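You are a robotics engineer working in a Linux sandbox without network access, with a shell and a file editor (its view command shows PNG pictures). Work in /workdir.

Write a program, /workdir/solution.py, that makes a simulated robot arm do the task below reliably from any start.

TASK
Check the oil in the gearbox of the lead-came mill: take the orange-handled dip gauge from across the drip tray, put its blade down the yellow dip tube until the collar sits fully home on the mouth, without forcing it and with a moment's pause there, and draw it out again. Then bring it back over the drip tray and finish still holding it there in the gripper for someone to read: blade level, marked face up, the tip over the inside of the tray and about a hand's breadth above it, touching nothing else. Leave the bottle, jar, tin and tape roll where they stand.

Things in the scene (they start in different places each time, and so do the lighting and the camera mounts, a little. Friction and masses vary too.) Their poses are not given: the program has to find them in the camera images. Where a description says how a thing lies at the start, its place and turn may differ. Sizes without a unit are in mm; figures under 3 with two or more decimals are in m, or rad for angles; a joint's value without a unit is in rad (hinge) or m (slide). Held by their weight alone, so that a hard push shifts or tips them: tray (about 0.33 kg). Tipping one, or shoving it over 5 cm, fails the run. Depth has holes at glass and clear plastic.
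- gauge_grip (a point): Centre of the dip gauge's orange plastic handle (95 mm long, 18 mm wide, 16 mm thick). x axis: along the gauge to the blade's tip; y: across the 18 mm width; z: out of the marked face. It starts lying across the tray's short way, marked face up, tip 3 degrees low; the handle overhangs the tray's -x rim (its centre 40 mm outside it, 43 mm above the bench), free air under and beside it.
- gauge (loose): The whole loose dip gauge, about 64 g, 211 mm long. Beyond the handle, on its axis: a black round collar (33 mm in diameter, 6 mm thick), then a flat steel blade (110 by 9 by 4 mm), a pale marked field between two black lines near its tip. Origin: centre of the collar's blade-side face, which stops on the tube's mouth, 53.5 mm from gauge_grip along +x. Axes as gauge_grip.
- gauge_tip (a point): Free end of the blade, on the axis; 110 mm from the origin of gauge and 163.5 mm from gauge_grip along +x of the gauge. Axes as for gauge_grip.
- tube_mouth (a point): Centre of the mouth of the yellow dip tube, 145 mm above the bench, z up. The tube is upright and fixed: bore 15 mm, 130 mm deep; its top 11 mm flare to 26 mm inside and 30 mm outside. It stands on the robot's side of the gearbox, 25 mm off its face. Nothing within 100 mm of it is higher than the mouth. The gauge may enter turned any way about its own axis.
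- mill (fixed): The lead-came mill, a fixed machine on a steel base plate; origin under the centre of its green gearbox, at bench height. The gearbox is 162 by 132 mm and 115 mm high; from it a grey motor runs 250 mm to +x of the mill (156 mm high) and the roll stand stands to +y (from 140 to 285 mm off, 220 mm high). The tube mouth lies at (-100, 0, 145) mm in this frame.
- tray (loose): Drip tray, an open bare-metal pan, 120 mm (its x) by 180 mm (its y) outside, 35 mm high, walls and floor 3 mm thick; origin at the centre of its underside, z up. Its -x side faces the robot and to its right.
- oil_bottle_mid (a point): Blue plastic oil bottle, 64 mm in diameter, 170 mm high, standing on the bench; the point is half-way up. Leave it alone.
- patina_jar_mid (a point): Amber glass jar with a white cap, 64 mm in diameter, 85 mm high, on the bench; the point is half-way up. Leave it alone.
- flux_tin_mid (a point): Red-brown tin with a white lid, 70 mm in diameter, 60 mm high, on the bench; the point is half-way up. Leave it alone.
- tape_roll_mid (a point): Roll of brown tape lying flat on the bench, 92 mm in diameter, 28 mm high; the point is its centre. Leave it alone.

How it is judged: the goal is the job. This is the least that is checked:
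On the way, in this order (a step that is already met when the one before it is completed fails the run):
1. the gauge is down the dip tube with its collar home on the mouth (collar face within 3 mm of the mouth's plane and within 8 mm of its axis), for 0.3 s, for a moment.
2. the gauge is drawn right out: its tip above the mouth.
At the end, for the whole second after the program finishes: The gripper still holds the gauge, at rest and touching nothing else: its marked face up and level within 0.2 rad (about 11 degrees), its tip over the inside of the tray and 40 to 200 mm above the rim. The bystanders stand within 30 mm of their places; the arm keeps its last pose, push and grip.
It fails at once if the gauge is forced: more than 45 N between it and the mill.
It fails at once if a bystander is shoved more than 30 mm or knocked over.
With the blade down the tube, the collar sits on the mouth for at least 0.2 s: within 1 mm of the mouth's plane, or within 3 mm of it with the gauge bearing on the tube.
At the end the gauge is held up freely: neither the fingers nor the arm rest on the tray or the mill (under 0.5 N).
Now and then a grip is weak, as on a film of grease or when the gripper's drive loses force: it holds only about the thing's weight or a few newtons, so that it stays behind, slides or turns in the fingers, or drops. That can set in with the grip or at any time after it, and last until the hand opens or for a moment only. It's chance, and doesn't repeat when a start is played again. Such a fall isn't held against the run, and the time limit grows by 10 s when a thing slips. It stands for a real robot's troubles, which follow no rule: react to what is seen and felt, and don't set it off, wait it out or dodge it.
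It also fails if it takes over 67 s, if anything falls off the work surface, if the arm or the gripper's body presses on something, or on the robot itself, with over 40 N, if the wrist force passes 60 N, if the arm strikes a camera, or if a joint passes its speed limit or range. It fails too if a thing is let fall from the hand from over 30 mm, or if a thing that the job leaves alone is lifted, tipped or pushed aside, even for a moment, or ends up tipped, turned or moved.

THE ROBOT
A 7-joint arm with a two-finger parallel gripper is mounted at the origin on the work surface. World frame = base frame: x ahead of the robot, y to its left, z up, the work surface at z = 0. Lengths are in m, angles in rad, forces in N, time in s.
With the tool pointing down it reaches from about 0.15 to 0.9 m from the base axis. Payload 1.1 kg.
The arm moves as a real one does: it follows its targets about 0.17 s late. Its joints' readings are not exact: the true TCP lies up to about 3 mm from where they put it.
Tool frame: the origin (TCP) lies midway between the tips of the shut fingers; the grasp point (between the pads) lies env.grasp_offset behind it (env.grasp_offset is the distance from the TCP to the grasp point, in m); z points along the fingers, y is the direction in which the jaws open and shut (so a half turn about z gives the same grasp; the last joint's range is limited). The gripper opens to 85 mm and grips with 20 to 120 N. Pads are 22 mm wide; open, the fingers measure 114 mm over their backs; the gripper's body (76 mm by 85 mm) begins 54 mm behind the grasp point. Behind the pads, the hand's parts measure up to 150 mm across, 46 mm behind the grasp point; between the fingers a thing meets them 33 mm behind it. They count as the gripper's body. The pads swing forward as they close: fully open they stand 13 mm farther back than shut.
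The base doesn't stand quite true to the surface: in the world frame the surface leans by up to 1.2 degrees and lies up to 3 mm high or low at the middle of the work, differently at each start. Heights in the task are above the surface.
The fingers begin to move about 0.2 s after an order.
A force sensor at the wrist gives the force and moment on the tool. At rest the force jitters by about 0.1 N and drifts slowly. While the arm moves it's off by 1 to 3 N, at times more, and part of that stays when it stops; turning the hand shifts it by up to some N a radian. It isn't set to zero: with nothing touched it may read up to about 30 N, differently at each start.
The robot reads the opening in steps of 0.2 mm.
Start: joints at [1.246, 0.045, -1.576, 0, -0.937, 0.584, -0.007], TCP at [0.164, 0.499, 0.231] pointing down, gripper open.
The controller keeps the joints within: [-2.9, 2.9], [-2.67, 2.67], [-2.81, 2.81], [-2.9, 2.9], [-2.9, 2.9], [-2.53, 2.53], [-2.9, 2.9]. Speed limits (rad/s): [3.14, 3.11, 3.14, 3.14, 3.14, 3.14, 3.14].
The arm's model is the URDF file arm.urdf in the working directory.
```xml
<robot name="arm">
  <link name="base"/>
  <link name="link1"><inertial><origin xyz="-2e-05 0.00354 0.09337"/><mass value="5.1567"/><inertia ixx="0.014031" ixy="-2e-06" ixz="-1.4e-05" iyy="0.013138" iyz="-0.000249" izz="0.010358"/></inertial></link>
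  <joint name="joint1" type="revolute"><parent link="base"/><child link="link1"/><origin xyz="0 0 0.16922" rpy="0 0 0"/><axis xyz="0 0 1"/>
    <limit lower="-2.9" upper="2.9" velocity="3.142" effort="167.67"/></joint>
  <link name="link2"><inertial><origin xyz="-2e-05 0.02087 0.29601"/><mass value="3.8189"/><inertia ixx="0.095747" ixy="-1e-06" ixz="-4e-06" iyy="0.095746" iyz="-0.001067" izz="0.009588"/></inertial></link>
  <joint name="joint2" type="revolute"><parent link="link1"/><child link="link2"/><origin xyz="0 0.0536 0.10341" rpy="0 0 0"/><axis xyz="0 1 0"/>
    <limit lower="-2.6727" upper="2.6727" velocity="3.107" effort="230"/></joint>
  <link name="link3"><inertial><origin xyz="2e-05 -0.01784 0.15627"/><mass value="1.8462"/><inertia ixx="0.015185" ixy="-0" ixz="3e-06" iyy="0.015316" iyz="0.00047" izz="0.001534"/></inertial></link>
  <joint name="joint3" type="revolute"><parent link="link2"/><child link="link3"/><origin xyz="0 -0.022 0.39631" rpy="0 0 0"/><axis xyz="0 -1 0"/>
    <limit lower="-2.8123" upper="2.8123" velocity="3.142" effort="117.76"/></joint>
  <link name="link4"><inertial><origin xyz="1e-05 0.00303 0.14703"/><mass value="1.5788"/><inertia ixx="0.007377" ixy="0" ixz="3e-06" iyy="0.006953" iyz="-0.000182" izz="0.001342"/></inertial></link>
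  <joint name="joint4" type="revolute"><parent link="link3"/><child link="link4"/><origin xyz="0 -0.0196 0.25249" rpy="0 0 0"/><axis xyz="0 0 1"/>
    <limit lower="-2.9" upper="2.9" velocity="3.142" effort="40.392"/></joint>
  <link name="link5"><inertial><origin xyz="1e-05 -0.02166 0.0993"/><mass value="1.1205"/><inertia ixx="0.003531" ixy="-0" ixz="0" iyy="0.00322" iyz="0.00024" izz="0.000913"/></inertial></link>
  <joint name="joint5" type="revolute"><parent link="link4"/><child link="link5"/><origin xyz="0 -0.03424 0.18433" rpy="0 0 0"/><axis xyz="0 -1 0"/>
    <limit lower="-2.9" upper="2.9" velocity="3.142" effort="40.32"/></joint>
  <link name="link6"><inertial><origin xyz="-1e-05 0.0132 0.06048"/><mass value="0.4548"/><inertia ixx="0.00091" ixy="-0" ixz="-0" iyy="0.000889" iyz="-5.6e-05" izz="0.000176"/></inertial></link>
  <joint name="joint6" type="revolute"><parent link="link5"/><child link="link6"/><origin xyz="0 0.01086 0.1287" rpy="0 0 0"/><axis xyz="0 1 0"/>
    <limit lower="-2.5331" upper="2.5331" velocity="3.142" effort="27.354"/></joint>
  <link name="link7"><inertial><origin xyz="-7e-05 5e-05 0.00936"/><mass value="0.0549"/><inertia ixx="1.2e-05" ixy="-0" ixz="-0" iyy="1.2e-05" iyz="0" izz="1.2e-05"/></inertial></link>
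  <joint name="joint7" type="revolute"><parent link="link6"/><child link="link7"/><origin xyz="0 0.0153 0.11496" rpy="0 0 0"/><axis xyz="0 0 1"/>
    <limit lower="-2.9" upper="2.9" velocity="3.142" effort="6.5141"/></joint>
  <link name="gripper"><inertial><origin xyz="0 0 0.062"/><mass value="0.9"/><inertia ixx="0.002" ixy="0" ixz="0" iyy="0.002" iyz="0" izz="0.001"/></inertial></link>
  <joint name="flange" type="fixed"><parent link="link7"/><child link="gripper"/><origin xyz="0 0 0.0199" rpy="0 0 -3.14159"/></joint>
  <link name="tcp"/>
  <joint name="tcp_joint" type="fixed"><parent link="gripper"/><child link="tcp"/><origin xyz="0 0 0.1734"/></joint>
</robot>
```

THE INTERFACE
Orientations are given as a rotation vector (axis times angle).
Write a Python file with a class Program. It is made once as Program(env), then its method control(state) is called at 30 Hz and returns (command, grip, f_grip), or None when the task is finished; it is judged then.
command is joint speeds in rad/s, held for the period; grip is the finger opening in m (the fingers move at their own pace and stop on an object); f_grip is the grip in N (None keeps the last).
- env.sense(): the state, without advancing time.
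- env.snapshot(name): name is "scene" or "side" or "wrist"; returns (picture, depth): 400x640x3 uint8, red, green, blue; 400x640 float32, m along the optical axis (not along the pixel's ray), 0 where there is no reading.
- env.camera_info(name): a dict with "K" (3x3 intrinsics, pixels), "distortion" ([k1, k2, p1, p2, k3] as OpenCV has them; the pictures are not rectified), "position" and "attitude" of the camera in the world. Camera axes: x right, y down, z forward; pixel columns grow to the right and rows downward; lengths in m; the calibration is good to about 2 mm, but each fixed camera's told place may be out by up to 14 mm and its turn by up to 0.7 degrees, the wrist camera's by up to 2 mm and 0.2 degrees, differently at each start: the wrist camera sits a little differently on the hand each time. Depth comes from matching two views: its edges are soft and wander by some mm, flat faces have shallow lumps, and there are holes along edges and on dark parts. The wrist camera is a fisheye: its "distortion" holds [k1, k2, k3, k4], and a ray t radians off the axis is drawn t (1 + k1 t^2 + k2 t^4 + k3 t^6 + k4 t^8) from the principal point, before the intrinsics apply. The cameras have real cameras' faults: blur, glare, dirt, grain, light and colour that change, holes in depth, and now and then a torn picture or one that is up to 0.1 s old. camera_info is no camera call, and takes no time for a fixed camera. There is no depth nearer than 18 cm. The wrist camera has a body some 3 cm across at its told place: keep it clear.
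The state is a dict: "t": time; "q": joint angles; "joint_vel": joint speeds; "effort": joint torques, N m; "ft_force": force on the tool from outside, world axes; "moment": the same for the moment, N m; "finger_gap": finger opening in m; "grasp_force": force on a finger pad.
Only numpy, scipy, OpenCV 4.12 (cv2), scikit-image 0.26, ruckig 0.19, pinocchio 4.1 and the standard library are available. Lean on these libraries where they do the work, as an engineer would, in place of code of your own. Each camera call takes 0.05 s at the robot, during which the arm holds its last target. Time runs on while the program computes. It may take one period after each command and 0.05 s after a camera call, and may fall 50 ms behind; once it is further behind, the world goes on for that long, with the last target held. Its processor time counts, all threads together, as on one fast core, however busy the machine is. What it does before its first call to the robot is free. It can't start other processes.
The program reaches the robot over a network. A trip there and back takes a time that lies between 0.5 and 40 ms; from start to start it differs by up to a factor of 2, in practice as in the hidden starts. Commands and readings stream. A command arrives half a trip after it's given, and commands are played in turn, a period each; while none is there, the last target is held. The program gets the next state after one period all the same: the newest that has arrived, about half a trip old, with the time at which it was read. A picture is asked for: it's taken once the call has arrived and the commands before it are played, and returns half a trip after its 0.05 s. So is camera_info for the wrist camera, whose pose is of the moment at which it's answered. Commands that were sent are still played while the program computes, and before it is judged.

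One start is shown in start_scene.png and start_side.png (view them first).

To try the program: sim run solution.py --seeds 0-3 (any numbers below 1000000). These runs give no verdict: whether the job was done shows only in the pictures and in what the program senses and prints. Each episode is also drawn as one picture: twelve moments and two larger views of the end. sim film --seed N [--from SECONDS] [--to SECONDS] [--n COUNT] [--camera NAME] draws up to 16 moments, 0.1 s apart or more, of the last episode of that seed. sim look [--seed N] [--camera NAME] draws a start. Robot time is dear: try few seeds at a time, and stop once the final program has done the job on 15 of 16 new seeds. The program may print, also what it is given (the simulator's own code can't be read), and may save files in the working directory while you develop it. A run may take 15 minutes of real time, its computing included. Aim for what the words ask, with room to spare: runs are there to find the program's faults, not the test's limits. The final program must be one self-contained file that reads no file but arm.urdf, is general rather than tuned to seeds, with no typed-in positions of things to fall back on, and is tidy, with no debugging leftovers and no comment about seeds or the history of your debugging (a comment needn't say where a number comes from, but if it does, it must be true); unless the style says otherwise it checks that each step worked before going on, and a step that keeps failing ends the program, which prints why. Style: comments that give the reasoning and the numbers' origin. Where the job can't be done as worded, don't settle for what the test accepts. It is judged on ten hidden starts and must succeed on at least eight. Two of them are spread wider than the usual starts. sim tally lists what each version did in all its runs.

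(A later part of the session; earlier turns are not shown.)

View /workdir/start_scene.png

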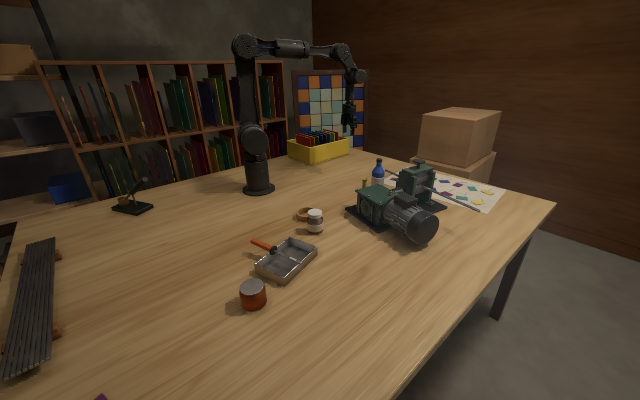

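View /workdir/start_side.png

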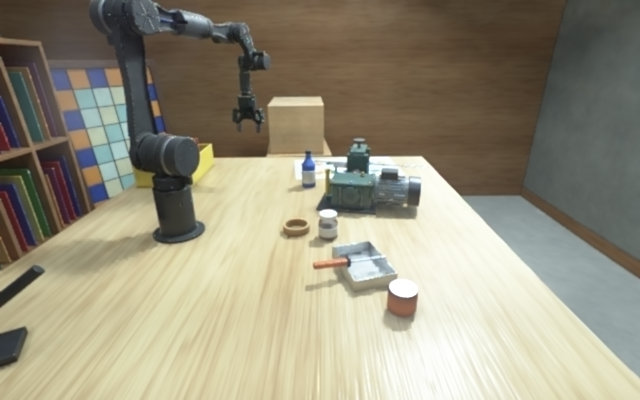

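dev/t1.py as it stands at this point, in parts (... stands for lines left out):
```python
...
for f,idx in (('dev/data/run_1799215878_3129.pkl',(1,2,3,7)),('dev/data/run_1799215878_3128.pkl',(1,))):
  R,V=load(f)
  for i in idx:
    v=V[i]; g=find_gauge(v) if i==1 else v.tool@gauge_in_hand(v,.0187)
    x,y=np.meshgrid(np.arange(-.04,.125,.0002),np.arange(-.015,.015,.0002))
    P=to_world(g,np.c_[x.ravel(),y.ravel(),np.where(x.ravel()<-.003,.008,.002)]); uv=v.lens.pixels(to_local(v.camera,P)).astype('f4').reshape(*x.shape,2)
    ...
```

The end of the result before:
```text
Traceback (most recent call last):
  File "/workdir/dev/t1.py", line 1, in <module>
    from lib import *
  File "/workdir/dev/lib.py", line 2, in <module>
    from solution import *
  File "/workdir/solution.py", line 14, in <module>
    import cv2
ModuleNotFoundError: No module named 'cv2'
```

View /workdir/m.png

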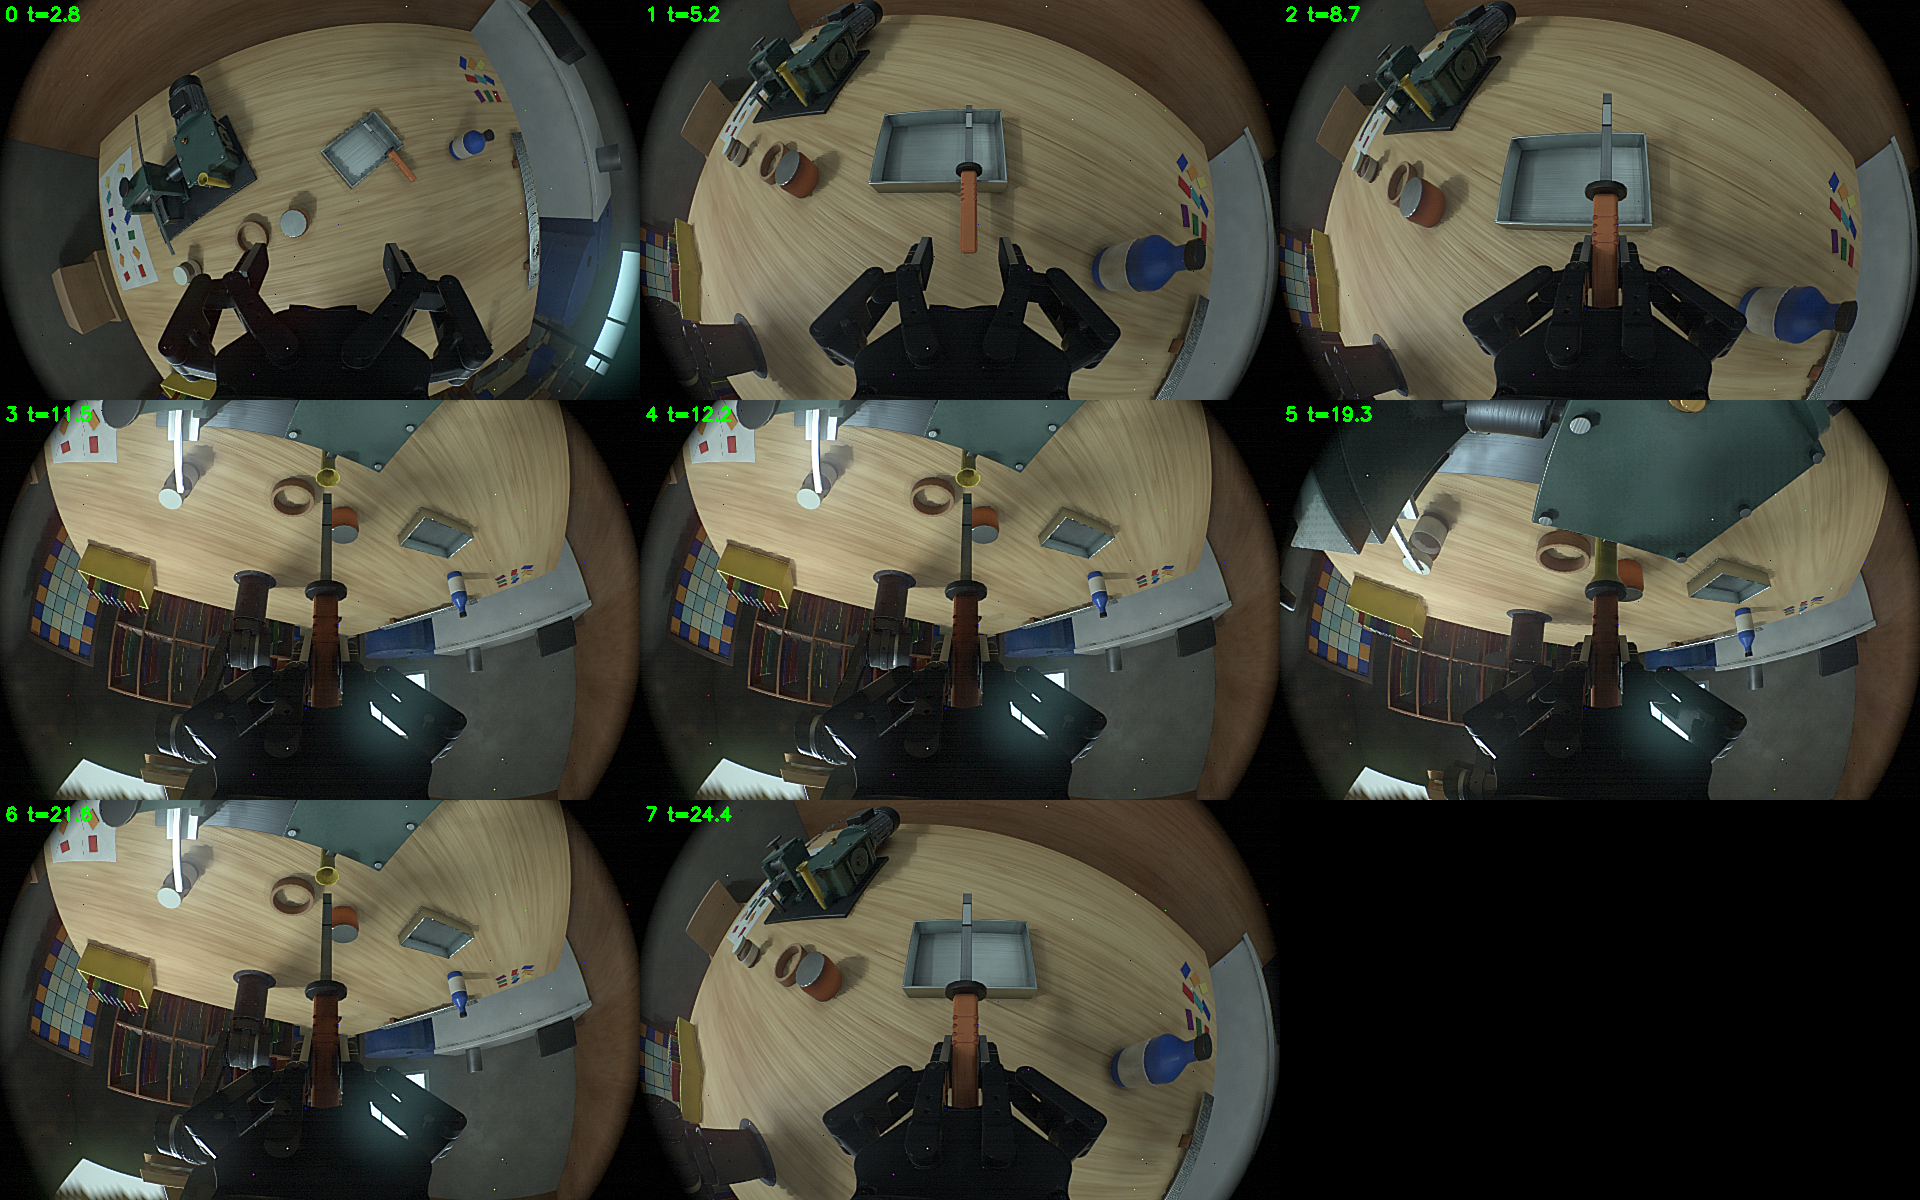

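```bash
cd /workdir; python dev/t1.py
```

View /workdir/m.png

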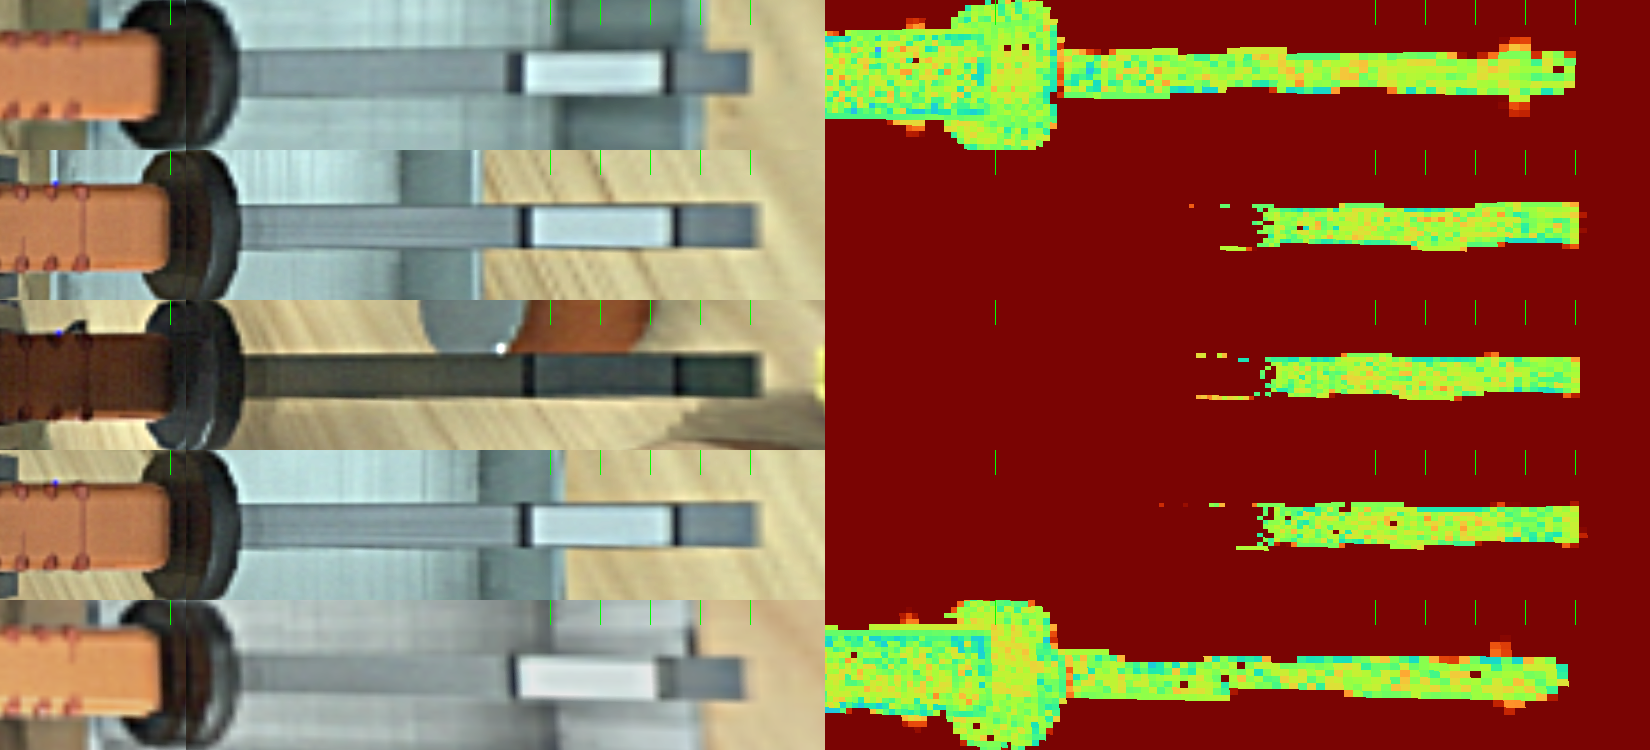

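```bash
cd /workdir; cat > dev/edit.py <<'EOF'
s=open('solution.py').read()
def rep(a,b):
    global s
    assert s.count(a)==1,a
    s=s.replace(a,b)
rep('''class Dropped(Exception):
    """The gauge is no longer between the fingers."""
''','''class Setback(Exception):
    """A step didn't work: the job goes on from the state it is in."""


class Slip(Setback):
    """The gauge has moved in the fingers or left them, or the grip has gone weak."""
''')
rep('''TRAY_HEIGHT = 0.035
''','''TRAY_HEIGHT = 0.035
MARK_LINES = np.array([0.065, 0.095])   # the black lines' x, measured in wrist pictures
''')
rep('''HOVER = 0.035           # tip above the mouth; from here the blade hides none of the rim
''','''ARRIVAL = 0.060         # tip above the mouth on arriving: more than the handle can slide unnoticed
HOVER = 0.035           # the same when lined up; from here the blade hides none of the rim
''')
rep('''JAM_FORCE = 10.0
DWELL = 1.0
TRIES = 4
''','''TOUCH_FORCE = 6.0       # ends a slow move near things, for the same reasons
DWELL = 1.0
# At GRIP_FORCE the opening reads 1.3 mm less than the thing gripped (measured on the handle).
# These lie between no handle, its 16 mm thickness, its 18 mm width and its diagonal.
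EMPTY_GAP, SIDEWAYS_GAP, ASKEW_GAP = 0.010, 0.0157, 0.0195
TRIES = 4
MAX_SETBACKS = 8
''')
rep('''        self.valid = (depth > 0) & lens.usable
''','''        self.depth, self.valid = depth, (depth > 0) & lens.usable
''')
rep('''    def brightness(self, points):
        """The picture's grey level at points of the world."""
        uv = self.lens.pixels(to_local(self.camera, points)).astype(np.float32)
        grey = self.picture.mean(axis=2, dtype=np.float32)
        return cv2.remap(grey, uv[None, :, 0], uv[None, :, 1], cv2.INTER_LINEAR)[0]
''','''    def sample(self, image, points):
        """An image's values where points of the world are drawn."""
        uv = self.lens.pixels(to_local(self.camera, points)).astype(np.float32)
        return cv2.remap(image, uv[None, :, 0], uv[None, :, 1], cv2.INTER_LINEAR)[0]

    def sees_through(self, points):
        """Which points the camera sees well past, so that nothing can be there."""
        nearest = cv2.erode(self.depth, np.ones((5, 5)))
        return self.sample(nearest, points) > to_local(self.camera, points)[:, 2] + 0.008
''')
rep('''    score = np.mean(np.abs(fit.fun) < 0.002)
    return (start @ moved(fit.x), score) if score > 0.55 else None
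''','''    gauge, score = start @ moved(fit.x), np.mean(np.abs(fit.fun) < 0.002)
    # The tin's or the tape's edge can pass for a bar, but has only air where the blade would be.
    air = view.sees_through(np.array([on_axis(gauge, x) for x in np.linspace(-0.09, 0.1, 20)]))
    return (gauge, score) if score > 0.65 and air.mean() < 0.2 else None
''')
rep('''    for redness in (0.16, 0.10, 0.25):
        mask = cv2.morphologyEx((raised & (view.red > redness)).astype(np.uint8), cv2.MORPH_CLOSE, np.ones((3, 3)))
        fits = [fit_gauge(view, view.at(index[raised.ravel()[index]])) for index in blobs(mask, 50)]
''','''    # Steps in depth part things that touch only in the picture.
    smooth = cv2.morphologyEx(cv2.medianBlur(view.depth, 3), cv2.MORPH_GRADIENT, np.ones((3, 3))) < 0.025
    for redness in (0.16, 0.10, 0.25):      # the lower for glare, the higher for coloured light
        fits = [fit_gauge(view, view.at(index)) for index in blobs(raised & smooth & (view.red > redness), 30)]
''')
rep('''def fit_tray(view, guess):''','''def handle_over_mouth(view, mouth):
    """Whether the gauge stands in the tube, where from above its handle shows as no bar."""
    p = view.points[view.valid & (view.red > 0.1) & (view.height > MOUTH_HEIGHT + 0.04)]
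    return np.sum(np.linalg.norm(np.cross(p - mouth, view.bench[:3]), axis=1) < 0.02) > 15


def mark_contrast(view, gauge):
    """How much darker than the blade beside them the marked face's two lines are, from 0 to 1,
    if that face is the gauge frame's +z."""
    x = np.arange(0.050, BLADE, 0.0005)
    grey = view.picture.mean(axis=2, dtype=np.float32)
    rows = [view.sample(grey, to_world(gauge, np.column_stack([x, 0 * x + y, 0 * x + BLADE_HALF[2]])))
            for y in (-0.002, 0, 0.002)]
    profile = np.mean(rows, axis=0) + 2
    lines = MARK_LINES + np.arange(-0.005, 0.0051, 0.0005)[:, None]
    beside = np.interp(lines - 0.004, x, profile) + np.interp(lines + 0.004, x, profile)
    return (1 - 2 * np.interp(lines, x, profile) / beside).min(axis=1).max()


def fit_tray(view, guess):''')
rep('def gauge_in_hand(view, grasp_offset):','def gauge_in_hand(view, grasp_offset, sideways):')
rep('- normal * BLADE_HALF[2]\n','- normal * BLADE_HALF[1 if sideways else 2]\n')
rep('''        return np.vstack([np.column_stack([to_world(T, hand[:, :3]), hand[:, 3]]), wrist])
''','''        return np.vstack([placed(T, hand), wrist])
''')
rep('''def on_axis(gauge, x):''','''def placed(T, spheres):
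    return np.column_stack([to_world(T, spheres[:, :3]), spheres[:, 3]])


def on_axis(gauge, x):''')
s=s[:s.index('class Program:')]+'''class Program:
    """The job is a generator that yields one period's joint speeds at a time."""

    def __init__(self, env):
        self.env, self.arm = env, Arm()
        self.state = env.sense()
        self.target = np.array(self.state["q"], float)      # the sum of the speeds commanded
        self.lens = Fisheye(env.camera_info("wrist"), self.arm.tool(self.target))
        self.grip = 0.085
        self.bench = self.up = self.obstacles = self.mouth = self.tray = None
        self.resting = None     # the gauge's pose where it lies or stands, if that is known
        self.held = None        # its pose in the tool frame, while the fingers have it
        self.picked_at = None   # the tool's pose when they took it
        self.regrip = False     # the present grip won't do
        self.sideways = False   # the jaws are on the handle's 16 mm thickness
        self.turn = 0.0         # about its axis, to bring the marked face to the camera; None: unknown
        self.dipped = False
        self.job = self.run()

    def control(self, state):
        self.state = state
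        try:
            return next(self.job), self.grip, GRIP_FORCE
        except StopIteration:
            return None
        except Failure as failure:
            self.say(f"giving up: {failure}")
            return None

    def say(self, text):
        print(f"{self.state['t']:5.1f} s  {text}")

    def run(self):
        """Take the step that the state calls for, until the gauge is held up to be read."""
        yield from self.survey()
        setbacks = 0
        while True:
            try:
                if self.held is None:
                    yield from self.pick()
                elif self.regrip:
                    yield from self.put_down()
                elif not self.dipped or self.turn or self.in_tube():
                    yield from self.dip()
                else:
                    yield from self.present()
                    return
            except Setback as setback:
                self.say(str(setback))
                setbacks += 1
                if setbacks > MAX_SETBACKS:
                    raise Failure(f"too many setbacks, the last: {setback}") from None
                if isinstance(setback, Slip):
                    yield from self.take_stock()

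    # ---- feeling

    def tool(self):
        return self.arm.tool(np.array(self.state["q"], float))

    def aim(self):
        """The tool pose last commanded."""
        return self.arm.tool(self.target)

    def force(self):
        return np.array(self.state["ft_force"], float)

    def rest_force(self):
        """The force sensor's zero for this posture."""
        readings = []
        for _ in range(4):
            yield from self.wait(DT)
            readings.append(self.force())
        return np.mean(readings, axis=0)

    def grip_trouble(self):
        """What the fingers feel to be wrong, if anything. A grip known to be bad is only
        watched for the gauge's leaving."""
        if self.held is None:
            return None
        if self.state["finger_gap"] < EMPTY_GAP:
            return "the gauge has left the fingers"
        if not self.regrip and self.state["grasp_force"] < GRIP_FORCE / 3:
            return "the grip has gone weak"
        return None

    def check_grip(self):
        trouble = self.grip_trouble()
        if trouble:
            raise Slip(trouble)

    def in_tube(self):
        """Whether the held gauge's tip is in the tube, or just entering it."""
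        tip = on_axis(self.aim() @ self.held, BLADE) - self.mouth
        return tip @ self.up < 0.005 and np.linalg.norm(np.cross(tip, self.up)) < 0.012

    def near_pick(self):
        """Whether the hand is still on the short lift from where it took the gauge."""
        way = np.linalg.inv(self.picked_at) @ self.aim()
        return np.linalg.norm(way[:3, 3]) < LIFT + 0.01 and np.linalg.norm(pin.log3(way[:3, :3])) < 0.1

    # ---- moving

    def step(self, q):
        speeds, self.target = (q - self.target) / DT, q
        yield speeds

    def wait(self, seconds):
        for _ in range(round(seconds / DT)):
            yield np.zeros(7)

    def settle(self):
        """Let the arm catch up (0.17 s) and stand long enough for a stale picture (0.1 s)."""
        yield from self.wait(0.3)
        for _ in range(15):
            if np.abs(self.state["joint_vel"]).max() < 0.01:
                break
            yield from self.wait(DT)
        yield from self.wait(0.1)

    def follow(self, path, speed, touch=np.inf):
        """Run along a joint path with a minimum-jerk time law. False if a change of force of
        `touch` ended it. Trouble with the grip brakes it on the path, so as not to fling the gauge."""
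        # The speed limit holds for the TCP and for where the held gauge's tip would be.
        points = np.array([to_world(self.arm.tool(q), np.array([[0, 0, 0], [0.12, 0, 0.09]])) for q in path])
        lengths = np.linalg.norm(np.diff(points, axis=0), axis=2)
        # The law's top speed is 1.875 times its mean, its top acceleration 5.77 way / time^2.
        # Joints are held to 1.8 of their 3.1 rad/s, the acceleration to 2 m/s^2.
        pace = max(lengths.max() / speed, np.abs(np.diff(path, axis=0)).max() / 1.8)
        duration = max(1.875 * pace * len(lengths), np.sqrt(5.77 * lengths.sum(axis=0).max() / 2.0), 0.25)
        spline = CubicSpline(np.linspace(0, 1, len(path)), path)
        u, rate, trouble, zero = 0.0, 1.0, None, self.force()
        while u < 1 and rate > 0:
            if np.linalg.norm(self.force() - zero) > touch:
                # Take back the target's lead over the arm, which would go on pressing.
                for q in np.linspace(self.target, np.array(self.state["q"], float), 4)[1:]:
                    yield from self.step(q)
                return False
            trouble = trouble or self.grip_trouble()
            if trouble:
                rate -= 0.125
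            u = min(1.0, u + rate * DT / duration)
            yield from self.step(spline(u ** 3 * (10 - 15 * u + 6 * u * u)))
        if trouble:
            raise Slip(trouble)
        return True

    def line(self, goal, speed, touch=np.inf):
        """Move the tool straight to a pose."""
        start, path = self.aim(), [self.target]
        turn = pin.log3(goal[:3, :3] @ start[:3, :3].T)
        for u in np.linspace(0, 1, 9)[1:]:
            between = pose(pin.exp3(u * turn) @ start[:3, :3], (1 - u) * start[:3, 3] + u * goal[:3, 3])
            path.append(self.arm.track(between, path[-1]))
            if path[-1] is None:
                raise Setback("a straight move would leave the arm's range")
        return (yield from self.follow(np.array(path), speed, touch))

    def clearance(self, path):
        hand = self.arm.hand_spheres(self.grip if self.held is None else 0.018, self.held)
        spheres = np.vstack([self.arm.spheres(q, hand) for q in path])
        gap = self.obstacles.clearance(spheres)
        if self.held is None and self.resting is not None:
            gap = min(gap, (gauge_distance(to_local(self.resting, spheres[:, :3])) - spheres[:, 3]).min())
        return gap

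    def travel(self, goal):
        """Go to joints `goal` along the lowest arch that keeps 3 cm from everything, or as
        much as the two ends do."""
        start, u = self.target, np.linspace(0, 1, 31)[:, None]
        path = start + u * (goal - start)
        if self.obstacles is not None:
            wanted = min(0.03, self.clearance([start, goal]) - 0.003)
            best = self.clearance(path)
            for rise in (0.06, 0.12, 0.2, 0.3):
                if best >= wanted:
                    break
                a, b = (self.arm.track(shifted(self.arm.tool(q), rise * self.up), q) for q in (start, goal))
                if a is not None and b is not None:
                    arch = (1 - u) ** 3 * start + 3 * u * (1 - u) * ((1 - u) * a + u * b) + u ** 3 * goal
                    gap = self.clearance(arch)
                    if gap > best:
                        path, best = arch, gap
            if best < min(wanted, 0.01):
                raise Failure("there is no clear way for the arm")
        yield from self.follow(path, 0.9 if self.held is None else 0.6)
        yield from self.settle()

    def rate(self, poses, hand):
        """(cost, joints at the first pose) for working through some tool poses. Short ways, room
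        to spare, a bent elbow and a last joint well off its stops are cheap; the impossible is inf."""
        path = [self.arm.solve(poses[0])]
        for T in poses[1:]:
            path.append(None if path[-1] is None else self.arm.track(T, path[-1]))
        if path[-1] is None:
            return np.inf, None
        gap = self.obstacles.clearance(np.vstack([self.arm.spheres(q, hand) for q in path]))
        if gap < MIN_GAP:
            return np.inf, None
        path = np.array(path)
        return (0.3 * np.abs(path[0] - self.target).max() + 60 * (0.05 - gap)
                + 2 * max(0, path[:, 2].max() + 1.0) + 3 * max(0, np.abs(path[:, 6]).max() - 2.4)), path[0]

    # ---- looking

    def look(self, own_bench=False):
        picture, depth = self.env.snapshot("wrist")
        self.state = self.env.sense()
        return View(self.lens, picture, depth, self.tool(), None if own_bench else self.bench)

    def overviews(self, first=()):
        """Joints that hold the camera 0.55 m up, looking straight down, at (bearing, reach). The
        lens takes in the arm's whole front from one; the others are for when something is hidden."""
        for bearing, reach in (*first, (-0.25, 0.5), (-0.6, 0.5), (0.15, 0.7), (0.2, 0.4)):
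            out = np.array([np.cos(bearing), np.sin(bearing), 0])
            camera = frame(np.cross(out, [0, 0, 1]), [0, 0, -1], reach * out + [0, 0, 0.55])
            q = self.arm.solve(camera @ np.linalg.inv(self.lens.mount))
            if q is not None:
                yield q

    def survey(self):
        """Find the bench, the tube, the gauge and the tray under it."""
        for q in self.overviews():
            yield from self.travel(q)
            for _ in range(3):
                view = self.look(own_bench=True)
                self.bench, self.up = view.bench, view.bench[:3]
                if self.mouth is None:
                    self.mouth = find_mouth(view)
                gauge = find_gauge(view)
                if gauge is not None and self.tray is None:
                    # The handle's centre starts 40 mm outside the tray's -x rim.
                    centre = on_axis(gauge, HANDLE_X + 0.04 + TRAY_HALF[0])
                    centre += self.up * (TRAY_HEIGHT - self.bench @ [*centre, 1])
                    heading = np.cross(np.cross(self.up, gauge[:3, 0]), self.up)
                    self.tray = fit_tray(view, frame(heading, self.up, centre))
                found = {"tube": self.mouth, "gauge": gauge, "tray": self.tray}
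                missing = [name for name in found if found[name] is None]
                if not missing:
                    self.resting, self.obstacles = gauge, Obstacles(view, gauge)
                    return
                yield from self.wait(0.1)
        raise Failure("can't find the " + ", ".join(missing))

    def search(self):
        """Find a lost gauge, looking first from above where the hand is."""
        x, y = self.tool()[:2, 3]
        facing = self.tool()[:3, 0] - self.tool()[:3, 2]
        for q in self.overviews(first=[(np.arctan2(y, x), np.clip(np.hypot(x, y), 0.4, 0.65))]):
            yield from self.travel(q)
            for _ in range(2):
                view = self.look(own_bench=True)
                if handle_over_mouth(view, self.mouth):
                    self.resting = frame(-self.up, facing, self.mouth)
                    return
                self.resting = find_gauge(view)
                if self.resting is not None:
                    self.obstacles = Obstacles(view, self.resting)
                    return
                yield from self.wait(0.1)
        raise Failure("can't find the gauge again")

    def measure_grip(self, tolerance=0.004):
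        """Measure the gauge's place in the fingers and return the view. If its tip has moved by
        more than `tolerance` (several times the scatter) in two pictures, it has slipped."""
        previous = None
        for _ in range(TRIES):
            self.check_grip()
            view = self.look()
            held = gauge_in_hand(view, self.env.grasp_offset, self.sideways)
            if held is not None:
                tip = on_axis(held, BLADE)
                moved = np.linalg.norm(tip - on_axis(self.held, BLADE))
                confirmed = previous is not None and np.linalg.norm(tip - previous) < 0.004
                if moved < tolerance or confirmed:
                    self.held = held
                    if moved >= tolerance and not self.regrip:
                        raise Slip(f"the gauge's tip has moved {moved * 1000:.0f} mm in the fingers")
                    return view
                previous = tip
            yield from self.wait(0.1)
        raise Slip("the blade isn't to be seen in the fingers")

    def check_face(self, view):
        """After a fall: see which way the gauge must turn for its marked face to face the camera."""
        if self.turn is not None:
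            return
        self.turn = np.pi / 2 if self.sideways else np.pi
        for _ in range(0 if self.sideways else 3):
            if mark_contrast(view, view.tool @ self.held) > 0.15:
                self.turn = 0.0
                return
            yield from self.wait(0.1)
            view = self.look()
        self.say("the marked face is turned away: the gauge will be gripped afresh in the tube")

    # ---- taking the gauge

    def is_standing(self, gauge):
        return gauge[:3, 0] @ self.up < -0.95 and np.linalg.norm(gauge[:3, 3] - self.mouth) < 0.02

    def squared(self, gauge, roll):
        """The gauge's frame with z to the side the hand comes from, `roll` from the first choice.
        A lying gauge is taken from above however it has rolled, since the jaws will square it."""
        axis = gauge[:3, 0]
        side = gauge[:3, 2] if axis @ self.up < -0.7 else self.up
        return frame(axis, turned(side, axis, roll), gauge[:3, 3])

    def grasp_pose(self, gauge, slant=SLANT, along=0.0, out=0.0):
        """The tool pose with the grasp point `along` ahead of the handle's centre and `out` above it."""
        fingers = np.cos(slant) * gauge[:3, 0] - np.sin(slant) * gauge[:3, 2]
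        camera_side = np.sin(slant) * gauge[:3, 0] + np.cos(slant) * gauge[:3, 2]
        point = on_axis(gauge, HANDLE_X + along) + out * gauge[:3, 2]
        return frame(camera_side, fingers, point + self.env.grasp_offset * fingers)

    def plan_grasp(self):
        """(roll, (slant, along, out), opening, joints at the stand-off) for the resting gauge: the
        plain grasp if there is room, else the least changed that keeps off the bench and the rest."""
        steep = self.resting[:3, 0] @ self.up < -0.7
        rolls = {0: 0, np.pi / 2: 6, -np.pi / 2: 6, np.pi: 6} if steep else {0: 0, 0.4: 1, -0.4: 1}
        slants = {SLANT: 0, np.radians(70): 2, np.radians(90): 2.5, np.radians(110): 3}
        choices = product(rolls, slants, (0, 0.015, -0.015, -0.03), (0, 0.005, 0.01, 0.014), (OPENING, 0.034))
        choices = sorted((rolls[roll] + slants[slant] + 20 * abs(along) + 50 * out + 30 * (OPENING - opening),
                          roll, (slant, along, out), opening) for roll, slant, along, out, opening in choices)
        best, best_cost = None, np.inf
        for cost, roll, shape, opening in choices:
            if cost >= best_cost:
                break
            grasp = self.grasp_pose(self.squared(self.resting, roll), *shape)
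            poses = [shifted(grasp, -back * grasp[:3, 2]) for back in (STANDOFF, 0.05, 0.02, 0)]
            hand = self.arm.hand_spheres(opening)
            gap = self.obstacles.clearance(np.vstack([placed(T, hand) for T in poses]))
            cost += 200 * max(0, 0.010 - gap)
            if gap > MIN_GAP and cost < best_cost:
                q = self.rate(poses, hand)[1]
                if q is not None:
                    best, best_cost = (roll, shape, opening, q), cost
        if best is None:
            self.resting = None
            raise Setback("there is no room to grip the gauge where it lies")
        return best

    def pick(self):
        """Look at the gauge from close by, grip it, and lift it unless it stands in the tube."""
        if self.resting is None:
            yield from self.search()
        roll, shape, self.grip, q = self.plan_grasp()
        yield from self.travel(q)
        expected, gauge = self.resting, None
        for _ in range(TRIES):
            view = self.look(own_bench=True)
            gauge = find_gauge(view)
            if gauge is not None:
                break
            yield from self.wait(0.1)
        if gauge is None:
            self.resting = None
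            raise Setback("the gauge isn't where it was expected")
        # Of the handle's four faces, keep to the one the plan was made for.
        face = max((k * gauge[:3, i] for i in (1, 2) for k in (1, -1)), key=lambda n: n @ expected[:3, 2])
        standing = self.is_standing(gauge)
        axis = -self.up if standing else gauge[:3, 0]
        self.resting = frame(axis, face, on_axis(gauge, HANDLE_X) - HANDLE_X * axis)
        if (np.linalg.norm(on_axis(gauge, HANDLE_X) - on_axis(expected, HANDLE_X)) > 0.012
                or angle_between(axis, expected[:3, 0]) > 0.12 or standing and face @ expected[:3, 2] < 0.95):
            self.say("the gauge lies otherwise than planned for")
            self.obstacles.forget(expected)
            raise Setback("planning the grasp again")

        gauge = self.squared(self.resting, roll)
        grasp = self.grasp_pose(gauge, *shape)
        yield from self.line(shifted(grasp, -0.035 * grasp[:3, 2]), 0.2)
        if not (yield from self.line(grasp, 0.06, TOUCH_FORCE)):
            yield from self.back_off()
            self.resting = None
            raise Setback("the hand touched something on its way to the handle")
        yield from self.wait(0.1)
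        self.grip = 0.0
        yield from self.wait(0.8)
        if not EMPTY_GAP < self.state["finger_gap"] < ASKEW_GAP or self.state["grasp_force"] < GRIP_FORCE / 3:
            self.turn = None
            yield from self.release(self.resting)
            raise Setback("the fingers didn't get a firm, square grip")
        self.held, self.picked_at = np.linalg.inv(self.tool()) @ gauge, self.aim()
        self.sideways = self.state["finger_gap"] < SIDEWAYS_GAP
        self.say("gauge gripped")
        if standing:
            return
        # With a steeper grip the blade is inside the depth camera's blind zone: it only serves
        # to move the gauge to the tray.
        self.regrip = shape[0] > SLANT
        if self.regrip:
            self.picked_at = np.eye(4)
        yield from self.line(shifted(self.aim(), LIFT * self.up), 0.15, 3 * TOUCH_FORCE)
        yield from self.settle()
        if not self.regrip:
            # Closing squares and centres the gauge, so this first comparison is a looser one.
            view = yield from self.measure_grip(tolerance=0.012)
            yield from self.check_face(view)

    # ---- giving it up for a new grip

    def take_stock(self):
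        """After a slip: is the gauge still in the fingers, and if not, where will it be?"""
        self.regrip = True
        yield from self.settle()
        if self.state["finger_gap"] > EMPTY_GAP:
            return
        if self.in_tube():
            yield from self.release(frame(-self.up, (self.tool() @ self.held)[:3, 2], self.mouth))
        else:
            self.resting = self.resting if self.near_pick() else None
            self.held, self.regrip, self.turn, self.grip = None, False, None, OPENING
            yield from self.wait(0.3)

    def back_off(self):
        yield from self.line(shifted(self.aim(), -STANDOFF * self.aim()[:3, 2]), 0.2)

    def release(self, resting):
        self.resting, self.held, self.regrip, self.turn = resting, None, False, None
        self.grip = min(OPENING, max(self.state["finger_gap"], 0.018) + 0.022)
        yield from self.wait(0.6)
        yield from self.back_off()

    def put_down(self):
        """Rest the gauge where it was just taken from, or in the tube if it hangs tip down, or
        else across the tray; then let go of it."""
        if not self.in_tube() and self.near_pick():
            yield from self.line(self.picked_at, 0.06, TOUCH_FORCE)
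            yield from self.wait(0.2)
            yield from self.release(self.resting)
            return
        hanging = self.in_tube()
        if not hanging:
            try:
                yield from self.measure_grip()
                # At under 30 degrees to the fingers, laying it level would put the hand on the bench.
                hanging = (self.tool() @ self.held)[:3, 0] @ self.up < -0.7 or self.held[0, 0] < 0.5
            except Slip:
                self.check_grip()       # unseen but still held: go by where it last was
        if hanging:
            yield from self.dip()
            return
        options = []
        for k in (1, -1):
            # As at the start: 3 degrees tip down, the handle's centre 40 mm outside the rim and 8 mm above it.
            heading = k * self.tray[:3, 0]
            axis = unit(heading - np.tan(np.radians(3)) * self.up)
            handle = self.tray[:3, 3] - (TRAY_HALF[0] + 0.04) * heading + 0.008 * self.up
            resting = frame(axis, self.up, handle - HANDLE_X * axis)
            down = resting @ np.linalg.inv(self.held)
            options.append((*self.rate([shifted(down, 0.08 * self.up), down], self.arm.hand_spheres(0.04)), resting, down))
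        cost, q, resting, down = min(options, key=lambda option: option[0])
        if q is None:
            raise Setback("there is no room to lay the gauge on the tray")
        yield from self.travel(q)
        yield from self.line(shifted(down, -0.002 * self.up), 0.06, TOUCH_FORCE)
        yield from self.wait(0.2)
        yield from self.release(resting)

    # ---- the dip

    def over_tube(self, facing, height):
        """The tool pose that hangs the gauge upright with its collar `height` above the mouth."""
        return frame(-self.up, facing, self.mouth + height * self.up) @ np.linalg.inv(self.held)

    def choose_side(self):
        """Joints for arriving over the tube from the best of 24 sides."""
        facings = [turned(np.array([1.0, 0, 0]), self.up, angle) for angle in np.arange(24) * np.pi / 12]
        hand = self.arm.hand_spheres(OPENING)
        rated = [self.rate([self.over_tube(f, height) for height in (BLADE + ARRIVAL, BLADE / 2, 0)], hand) for f in facings]
        costs = np.array([cost for cost, _ in rated])
        if self.turn:           # the side from which it will be gripped afresh must do as well
            costs = costs + np.roll(costs, round(self.turn / (np.pi / 12)))
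        if not np.isfinite(costs.min()):
            raise Failure("there is no room for the hand at the tube")
        return rated[np.argmin(costs)][1]

    def line_up(self):
        """Hang the gauge over the tube, correcting until a picture shows it upright and centred."""
        tip = on_axis(self.aim() @ self.held, BLADE) - self.mouth
        if np.linalg.norm(tip - HOVER * self.up) > 0.03 or self.turn:
            yield from self.travel(self.choose_side())
        for _ in range(TRIES + 1):
            view = yield from self.measure_grip()
            mouth = fit_mouth(view, self.mouth)
            if mouth is None:
                yield from self.wait(0.1)
                continue
            self.mouth = mouth
            gauge = view.tool @ self.held
            tip = on_axis(gauge, BLADE) - mouth
            # The bore leaves the blade 2.7 mm on either side, and the flare catches it within 8 mm.
            good = np.linalg.norm(tip - HOVER * self.up) < 0.003 and angle_between(gauge[:3, 0], -self.up) < 0.02
            # Shift the command by the error seen, so that the arm's own lag drops out.
            goal = self.over_tube(gauge[:3, 2], BLADE + HOVER) @ np.linalg.inv(view.tool) @ self.aim()
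            yield from self.line(goal, 0.1, 2 * TOUCH_FORCE)
            if good:
                yield from self.wait(0.2)
                return
            yield from self.settle()
        raise Setback("can't line the blade up with the tube")

    def lower(self):
        """Lower the gauge down the tube and press it home for DWELL, giving way sideways. Returns
        the collar's height above the mouth at the end, and whether it was felt to bear there."""
        zero = yield from self.rest_force()
        goal, speed, borne = self.aim(), 0.0, 0.0
        for _ in range(round(12 / DT)):
            self.check_grip()
            force = self.force() - zero
            push = force @ self.up
            side = force - push * self.up
            collar = ((goal @ self.held)[:3, 3] - self.mouth) @ self.up
            if push > SEAT_FORCE / 2:
                borne += DT
                if borne > DWELL:
                    break
            else:
                borne = 0.0
                if collar < -SEAT_WINDOW:
                    break
            # Arm and grip give about 4.5 N/mm (measured) and the arm runs 0.2 s late, so a stop
            # met at 30 mm/s costs under 30 N. It is slower at the flare and as the collar lands.
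            limit = np.interp(collar, [0.005, 0.012, BLADE - 0.020, BLADE - 0.012, BLADE + 0.004, BLADE + 0.012],
                              [0.005, 0.030, 0.030, 0.015, 0.015, 0.030])
            speed = min(limit, speed + 0.15 * DT)
            if push > SEAT_FORCE / 2:
                # 0.7 mm/s per N is a loop gain of 3 /s at that stiffness: stable with the delay.
                speed = min(speed, 0.0007 * (SEAT_FORCE - push))
            # Side forces count beyond 2.5 N, about the sensor's error in motion.
            give = 0.001 * side * max(0, 1 - 2.5 / (np.linalg.norm(side) + 1e-9))
            goal = shifted(goal, DT * (give - speed * self.up))
            q = self.arm.track(goal, self.target)
            if q is None:
                break
            yield from self.step(q)
        return ((self.tool() @ self.held)[:3, 3] - self.mouth) @ self.up, borne > DWELL

    def dip(self):
        """Seat the gauge in the tube; then draw it out, or leave it there for a better grip."""
        if not self.in_tube():
            yield from self.line_up()
        collar, bears = yield from self.lower()
        home = bears and abs(collar) < SEAT_WINDOW
        if home:
            self.dipped = True
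            self.say(f"collar home, {collar * 1000:.1f} mm from where it was expected")
        # With a third of the blade down, the tube holds the gauge. A collar that isn't felt where
        # it should be means that the handle has slid in the fingers.
        if collar < 2 / 3 * BLADE and (self.regrip or self.turn or not home):
            facing = turned((self.tool() @ self.held)[:3, 2], self.up, -(self.turn or 0))
            yield from self.release(frame(-self.up, facing, self.mouth))
            if not home:
                raise Setback("the collar wasn't felt to seat: gripping afresh")
            return
        yield from self.line(shifted(self.aim(), (BLADE + HOVER - collar) * self.up), 0.15)
        yield from self.settle()
        # A grip taken in the tube has not been measured yet, so it gets the looser comparison.
        view = yield from self.measure_grip(tolerance=0.012 if self.turn is None else 0.004)
        if not home:
            raise Setback("the blade didn't go down the tube")
        self.say("gauge drawn out")
        yield from self.check_face(view)

    # ---- the reading

    def over_tray(self, heading):
        tip = self.tray[:3, 3] + READING_HEIGHT * self.up
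        return frame(heading, self.up, tip - BLADE * heading) @ np.linalg.inv(self.held)

    def present(self):
        """Hold the gauge level with its tip over the middle of the tray, and see that it stays so."""
        hand = self.arm.hand_spheres(0.018, self.held)
        options = []
        for angle in (0, 0.4, -0.4, 0.8, -0.8, 1.3, -1.3, 2, -2):
            cost, q = self.rate([self.over_tray(turned(self.tray[:3, 0], self.up, angle))], hand)
            options.append((cost + abs(angle), q))
        q = min(options, key=lambda option: option[0])[1]
        if q is None:
            raise Failure("there is no room for the hand over the tray")
        yield from self.travel(q)
        view = yield from self.measure_grip()
        tray = fit_tray(view, self.tray)
        if tray is not None:            # a falling gauge may have nudged it
            self.tray = tray
        yield from self.wait(0.5)
        view = yield from self.measure_grip(tolerance=0.003)
        self.check_grip()
        gauge = view.tool @ self.held
        tip, tilt = to_local(self.tray, on_axis(gauge, BLADE)), angle_between(gauge[:3, 2], self.up)
        if tilt > 0.06 or np.linalg.norm(tip - [0, 0, READING_HEIGHT]) > 0.025:
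            raise Setback("the gauge isn't level over the middle of the tray")
        self.say(f"held to be read: {np.degrees(tilt):.1f} degrees off level, tip {tip[2] * 1000:.0f} mm "
                 f"above the rim and {np.hypot(*tip[:2]) * 1000:.0f} mm from the tray's middle")
'''
rep('import os\n','import os\nfrom itertools import product\n')
rep('DWELL = 1.0\n','''DWELL = 1.0             # the pause with the collar home
SEAT_WINDOW = 0.007     # the collar must be felt within this of where the pictures put the mouth
LIFT = 0.06             # clears the tray's rim, and shows the blade against free air
MIN_GAP = 0.003         # the least planned gap to anything: the arm's own error
''')
rep('''            self.say("the gauge lies otherwise than planned for")
            self.obstacles.forget(expected)
            raise Setback("planning the grasp again")
''','''            raise Setback("the gauge lies otherwise than the grasp was planned for")
''')
open('solution.py','w').write(s)
EOF
python dev/edit.py; sed -i 's/gauge_in_hand(v,.0187)/gauge_in_hand(v,.0187,False)/' dev/t1.py; OMP_NUM_THREADS=1 python dev/t0.py; time dev/go.sh 2-5
```

```text
[0.602  0.1339 0.1421] (array([ 0.5735, -0.3   ,  0.0373]), array([ 0.8992,  0.4323, -0.068 ]), array([ 0.1188, -0.0916,  0.9887]))
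 tray (array([ 0.596 , -0.2396,  0.0347]), array([ 0.9029,  0.4297, -0.0157]))
[0.0175 0.0411 0.1618 0.0219 0.0218] 23281
[0.6055 0.1346 0.1448] (array([ 0.5769, -0.2985,  0.0407]), array([ 0.8999,  0.4314, -0.0636]), array([0.017 , 0.1112, 0.9937]))
 tray (array([ 0.5983, -0.2422,  0.0382]), array([ 0.9021,  0.4314, -0.0116]))
[0.335  0.018  0.1115 0.0218 0.0147] 20369
[0.5649 0.1135 0.1501] (array([ 0.5646, -0.2662,  0.0404]), array([ 0.8038,  0.5934, -0.0432]), array([ 0.075 , -0.0289,  0.9968]))
 tray (array([ 0.624 , -0.2681,  0.0378]), array([0.8043, 0.5942, 0.0086]))
[0.0156 0.0315 0.1647 0.0184 0.0239] 24441
[0.5664 0.111  0.1536] (array([ 0.5665, -0.2664,  0.044 ]), array([ 0.7981,  0.6014, -0.0376]), array([ 0.0625, -0.0207,  0.9978]))
 tray (array([ 0.6242, -0.2719,  0.0417]), array([0.8063, 0.5913, 0.0129]))
[0.0139 0.0137 0.089  0.0252 0.0179] 22408
seed 2: ran (47.28 s, 1.62 s of it while the program computed)
  peaks (forces smoothed over 0.04 s; joint_speed as a share of its limit): {'wrist_N': 6.61, 'joint_speed': 0.57}
  printed:
      7.1 s  there is no room to grip the gauge where it lies
     13.0 s  the gauge isn't where it was expected
     19.6 s  the gauge lies otherwise than the grasp was planned for
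     25.8 s  gauge gripped
     39.8 s  collar home, 3.3 mm from where it was expected
     42.1 s  gauge drawn out
     45.9 s  held to be read: 0.6 degrees off level, tip 101 mm above the rim and 4 mm from the tray's middle
    dev/data/run_1799216374_5309.pkl
seed 3: ran (28.83 s, 0.6 s of it while the program computed)
  peaks (forces smoothed over 0.04 s; joint_speed as a share of its limit): {'wrist_N': 9.2, 'joint_speed': 0.53}
  printed:
      7.8 s  gauge gripped
     21.5 s  collar home, 2.6 mm from where it was expected
     23.8 s  gauge drawn out
     27.5 s  held to be read: 0.5 degrees off level, tip 99 mm above the rim and 5 mm from the tray's middle
    dev/data/run_1799216375_5310.pkl
seed 4: ran (30.52 s, 0.38 s of it while the program computed)
  peaks (forces smoothed over 0.04 s; joint_speed as a share of its limit): {'wrist_N': 8.78, 'joint_speed': 0.53}
  printed:
      8.6 s  gauge gripped
     22.7 s  collar home, 3.1 mm from where it was expected
     25.0 s  gauge drawn out
     29.2 s  held to be read: 0.1 degrees off level, tip 101 mm above the rim and 7 mm from the tray's middle
    dev/data/run_1799216375_5313.pkl
seed 5: ran (36.38 s, 0.42 s of it while the program computed)
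  peaks (forces smoothed over 0.04 s; joint_speed as a share of its limit): {'wrist_N': 16.96, 'joint_speed': 0.57}
  printed:
      7.9 s  gauge gripped
      8.3 s  the grip has gone weak
     14.6 s  gauge gripped
     28.6 s  collar home, 1.8 mm from where it was expected
     30.9 s  gauge drawn out
     35.1 s  held to be read: 0.1 degrees off level, tip 101 mm above the rim and 1 mm from the tray's middle
    dev/data/run_1799216374_5317.pkl
seed 2 drawn, picture: /workdir/pics/film_8_2.png
seed 3 drawn, picture: /workdir/pics/film_8_3.png
seed 4 drawn, picture: /workdir/pics/film_8_4.png
seed 5 drawn, picture: /workdir/pics/film_8_5.png
4 run

real	1m31.488s
user	0m0.039s
sys	0m0.036s
```

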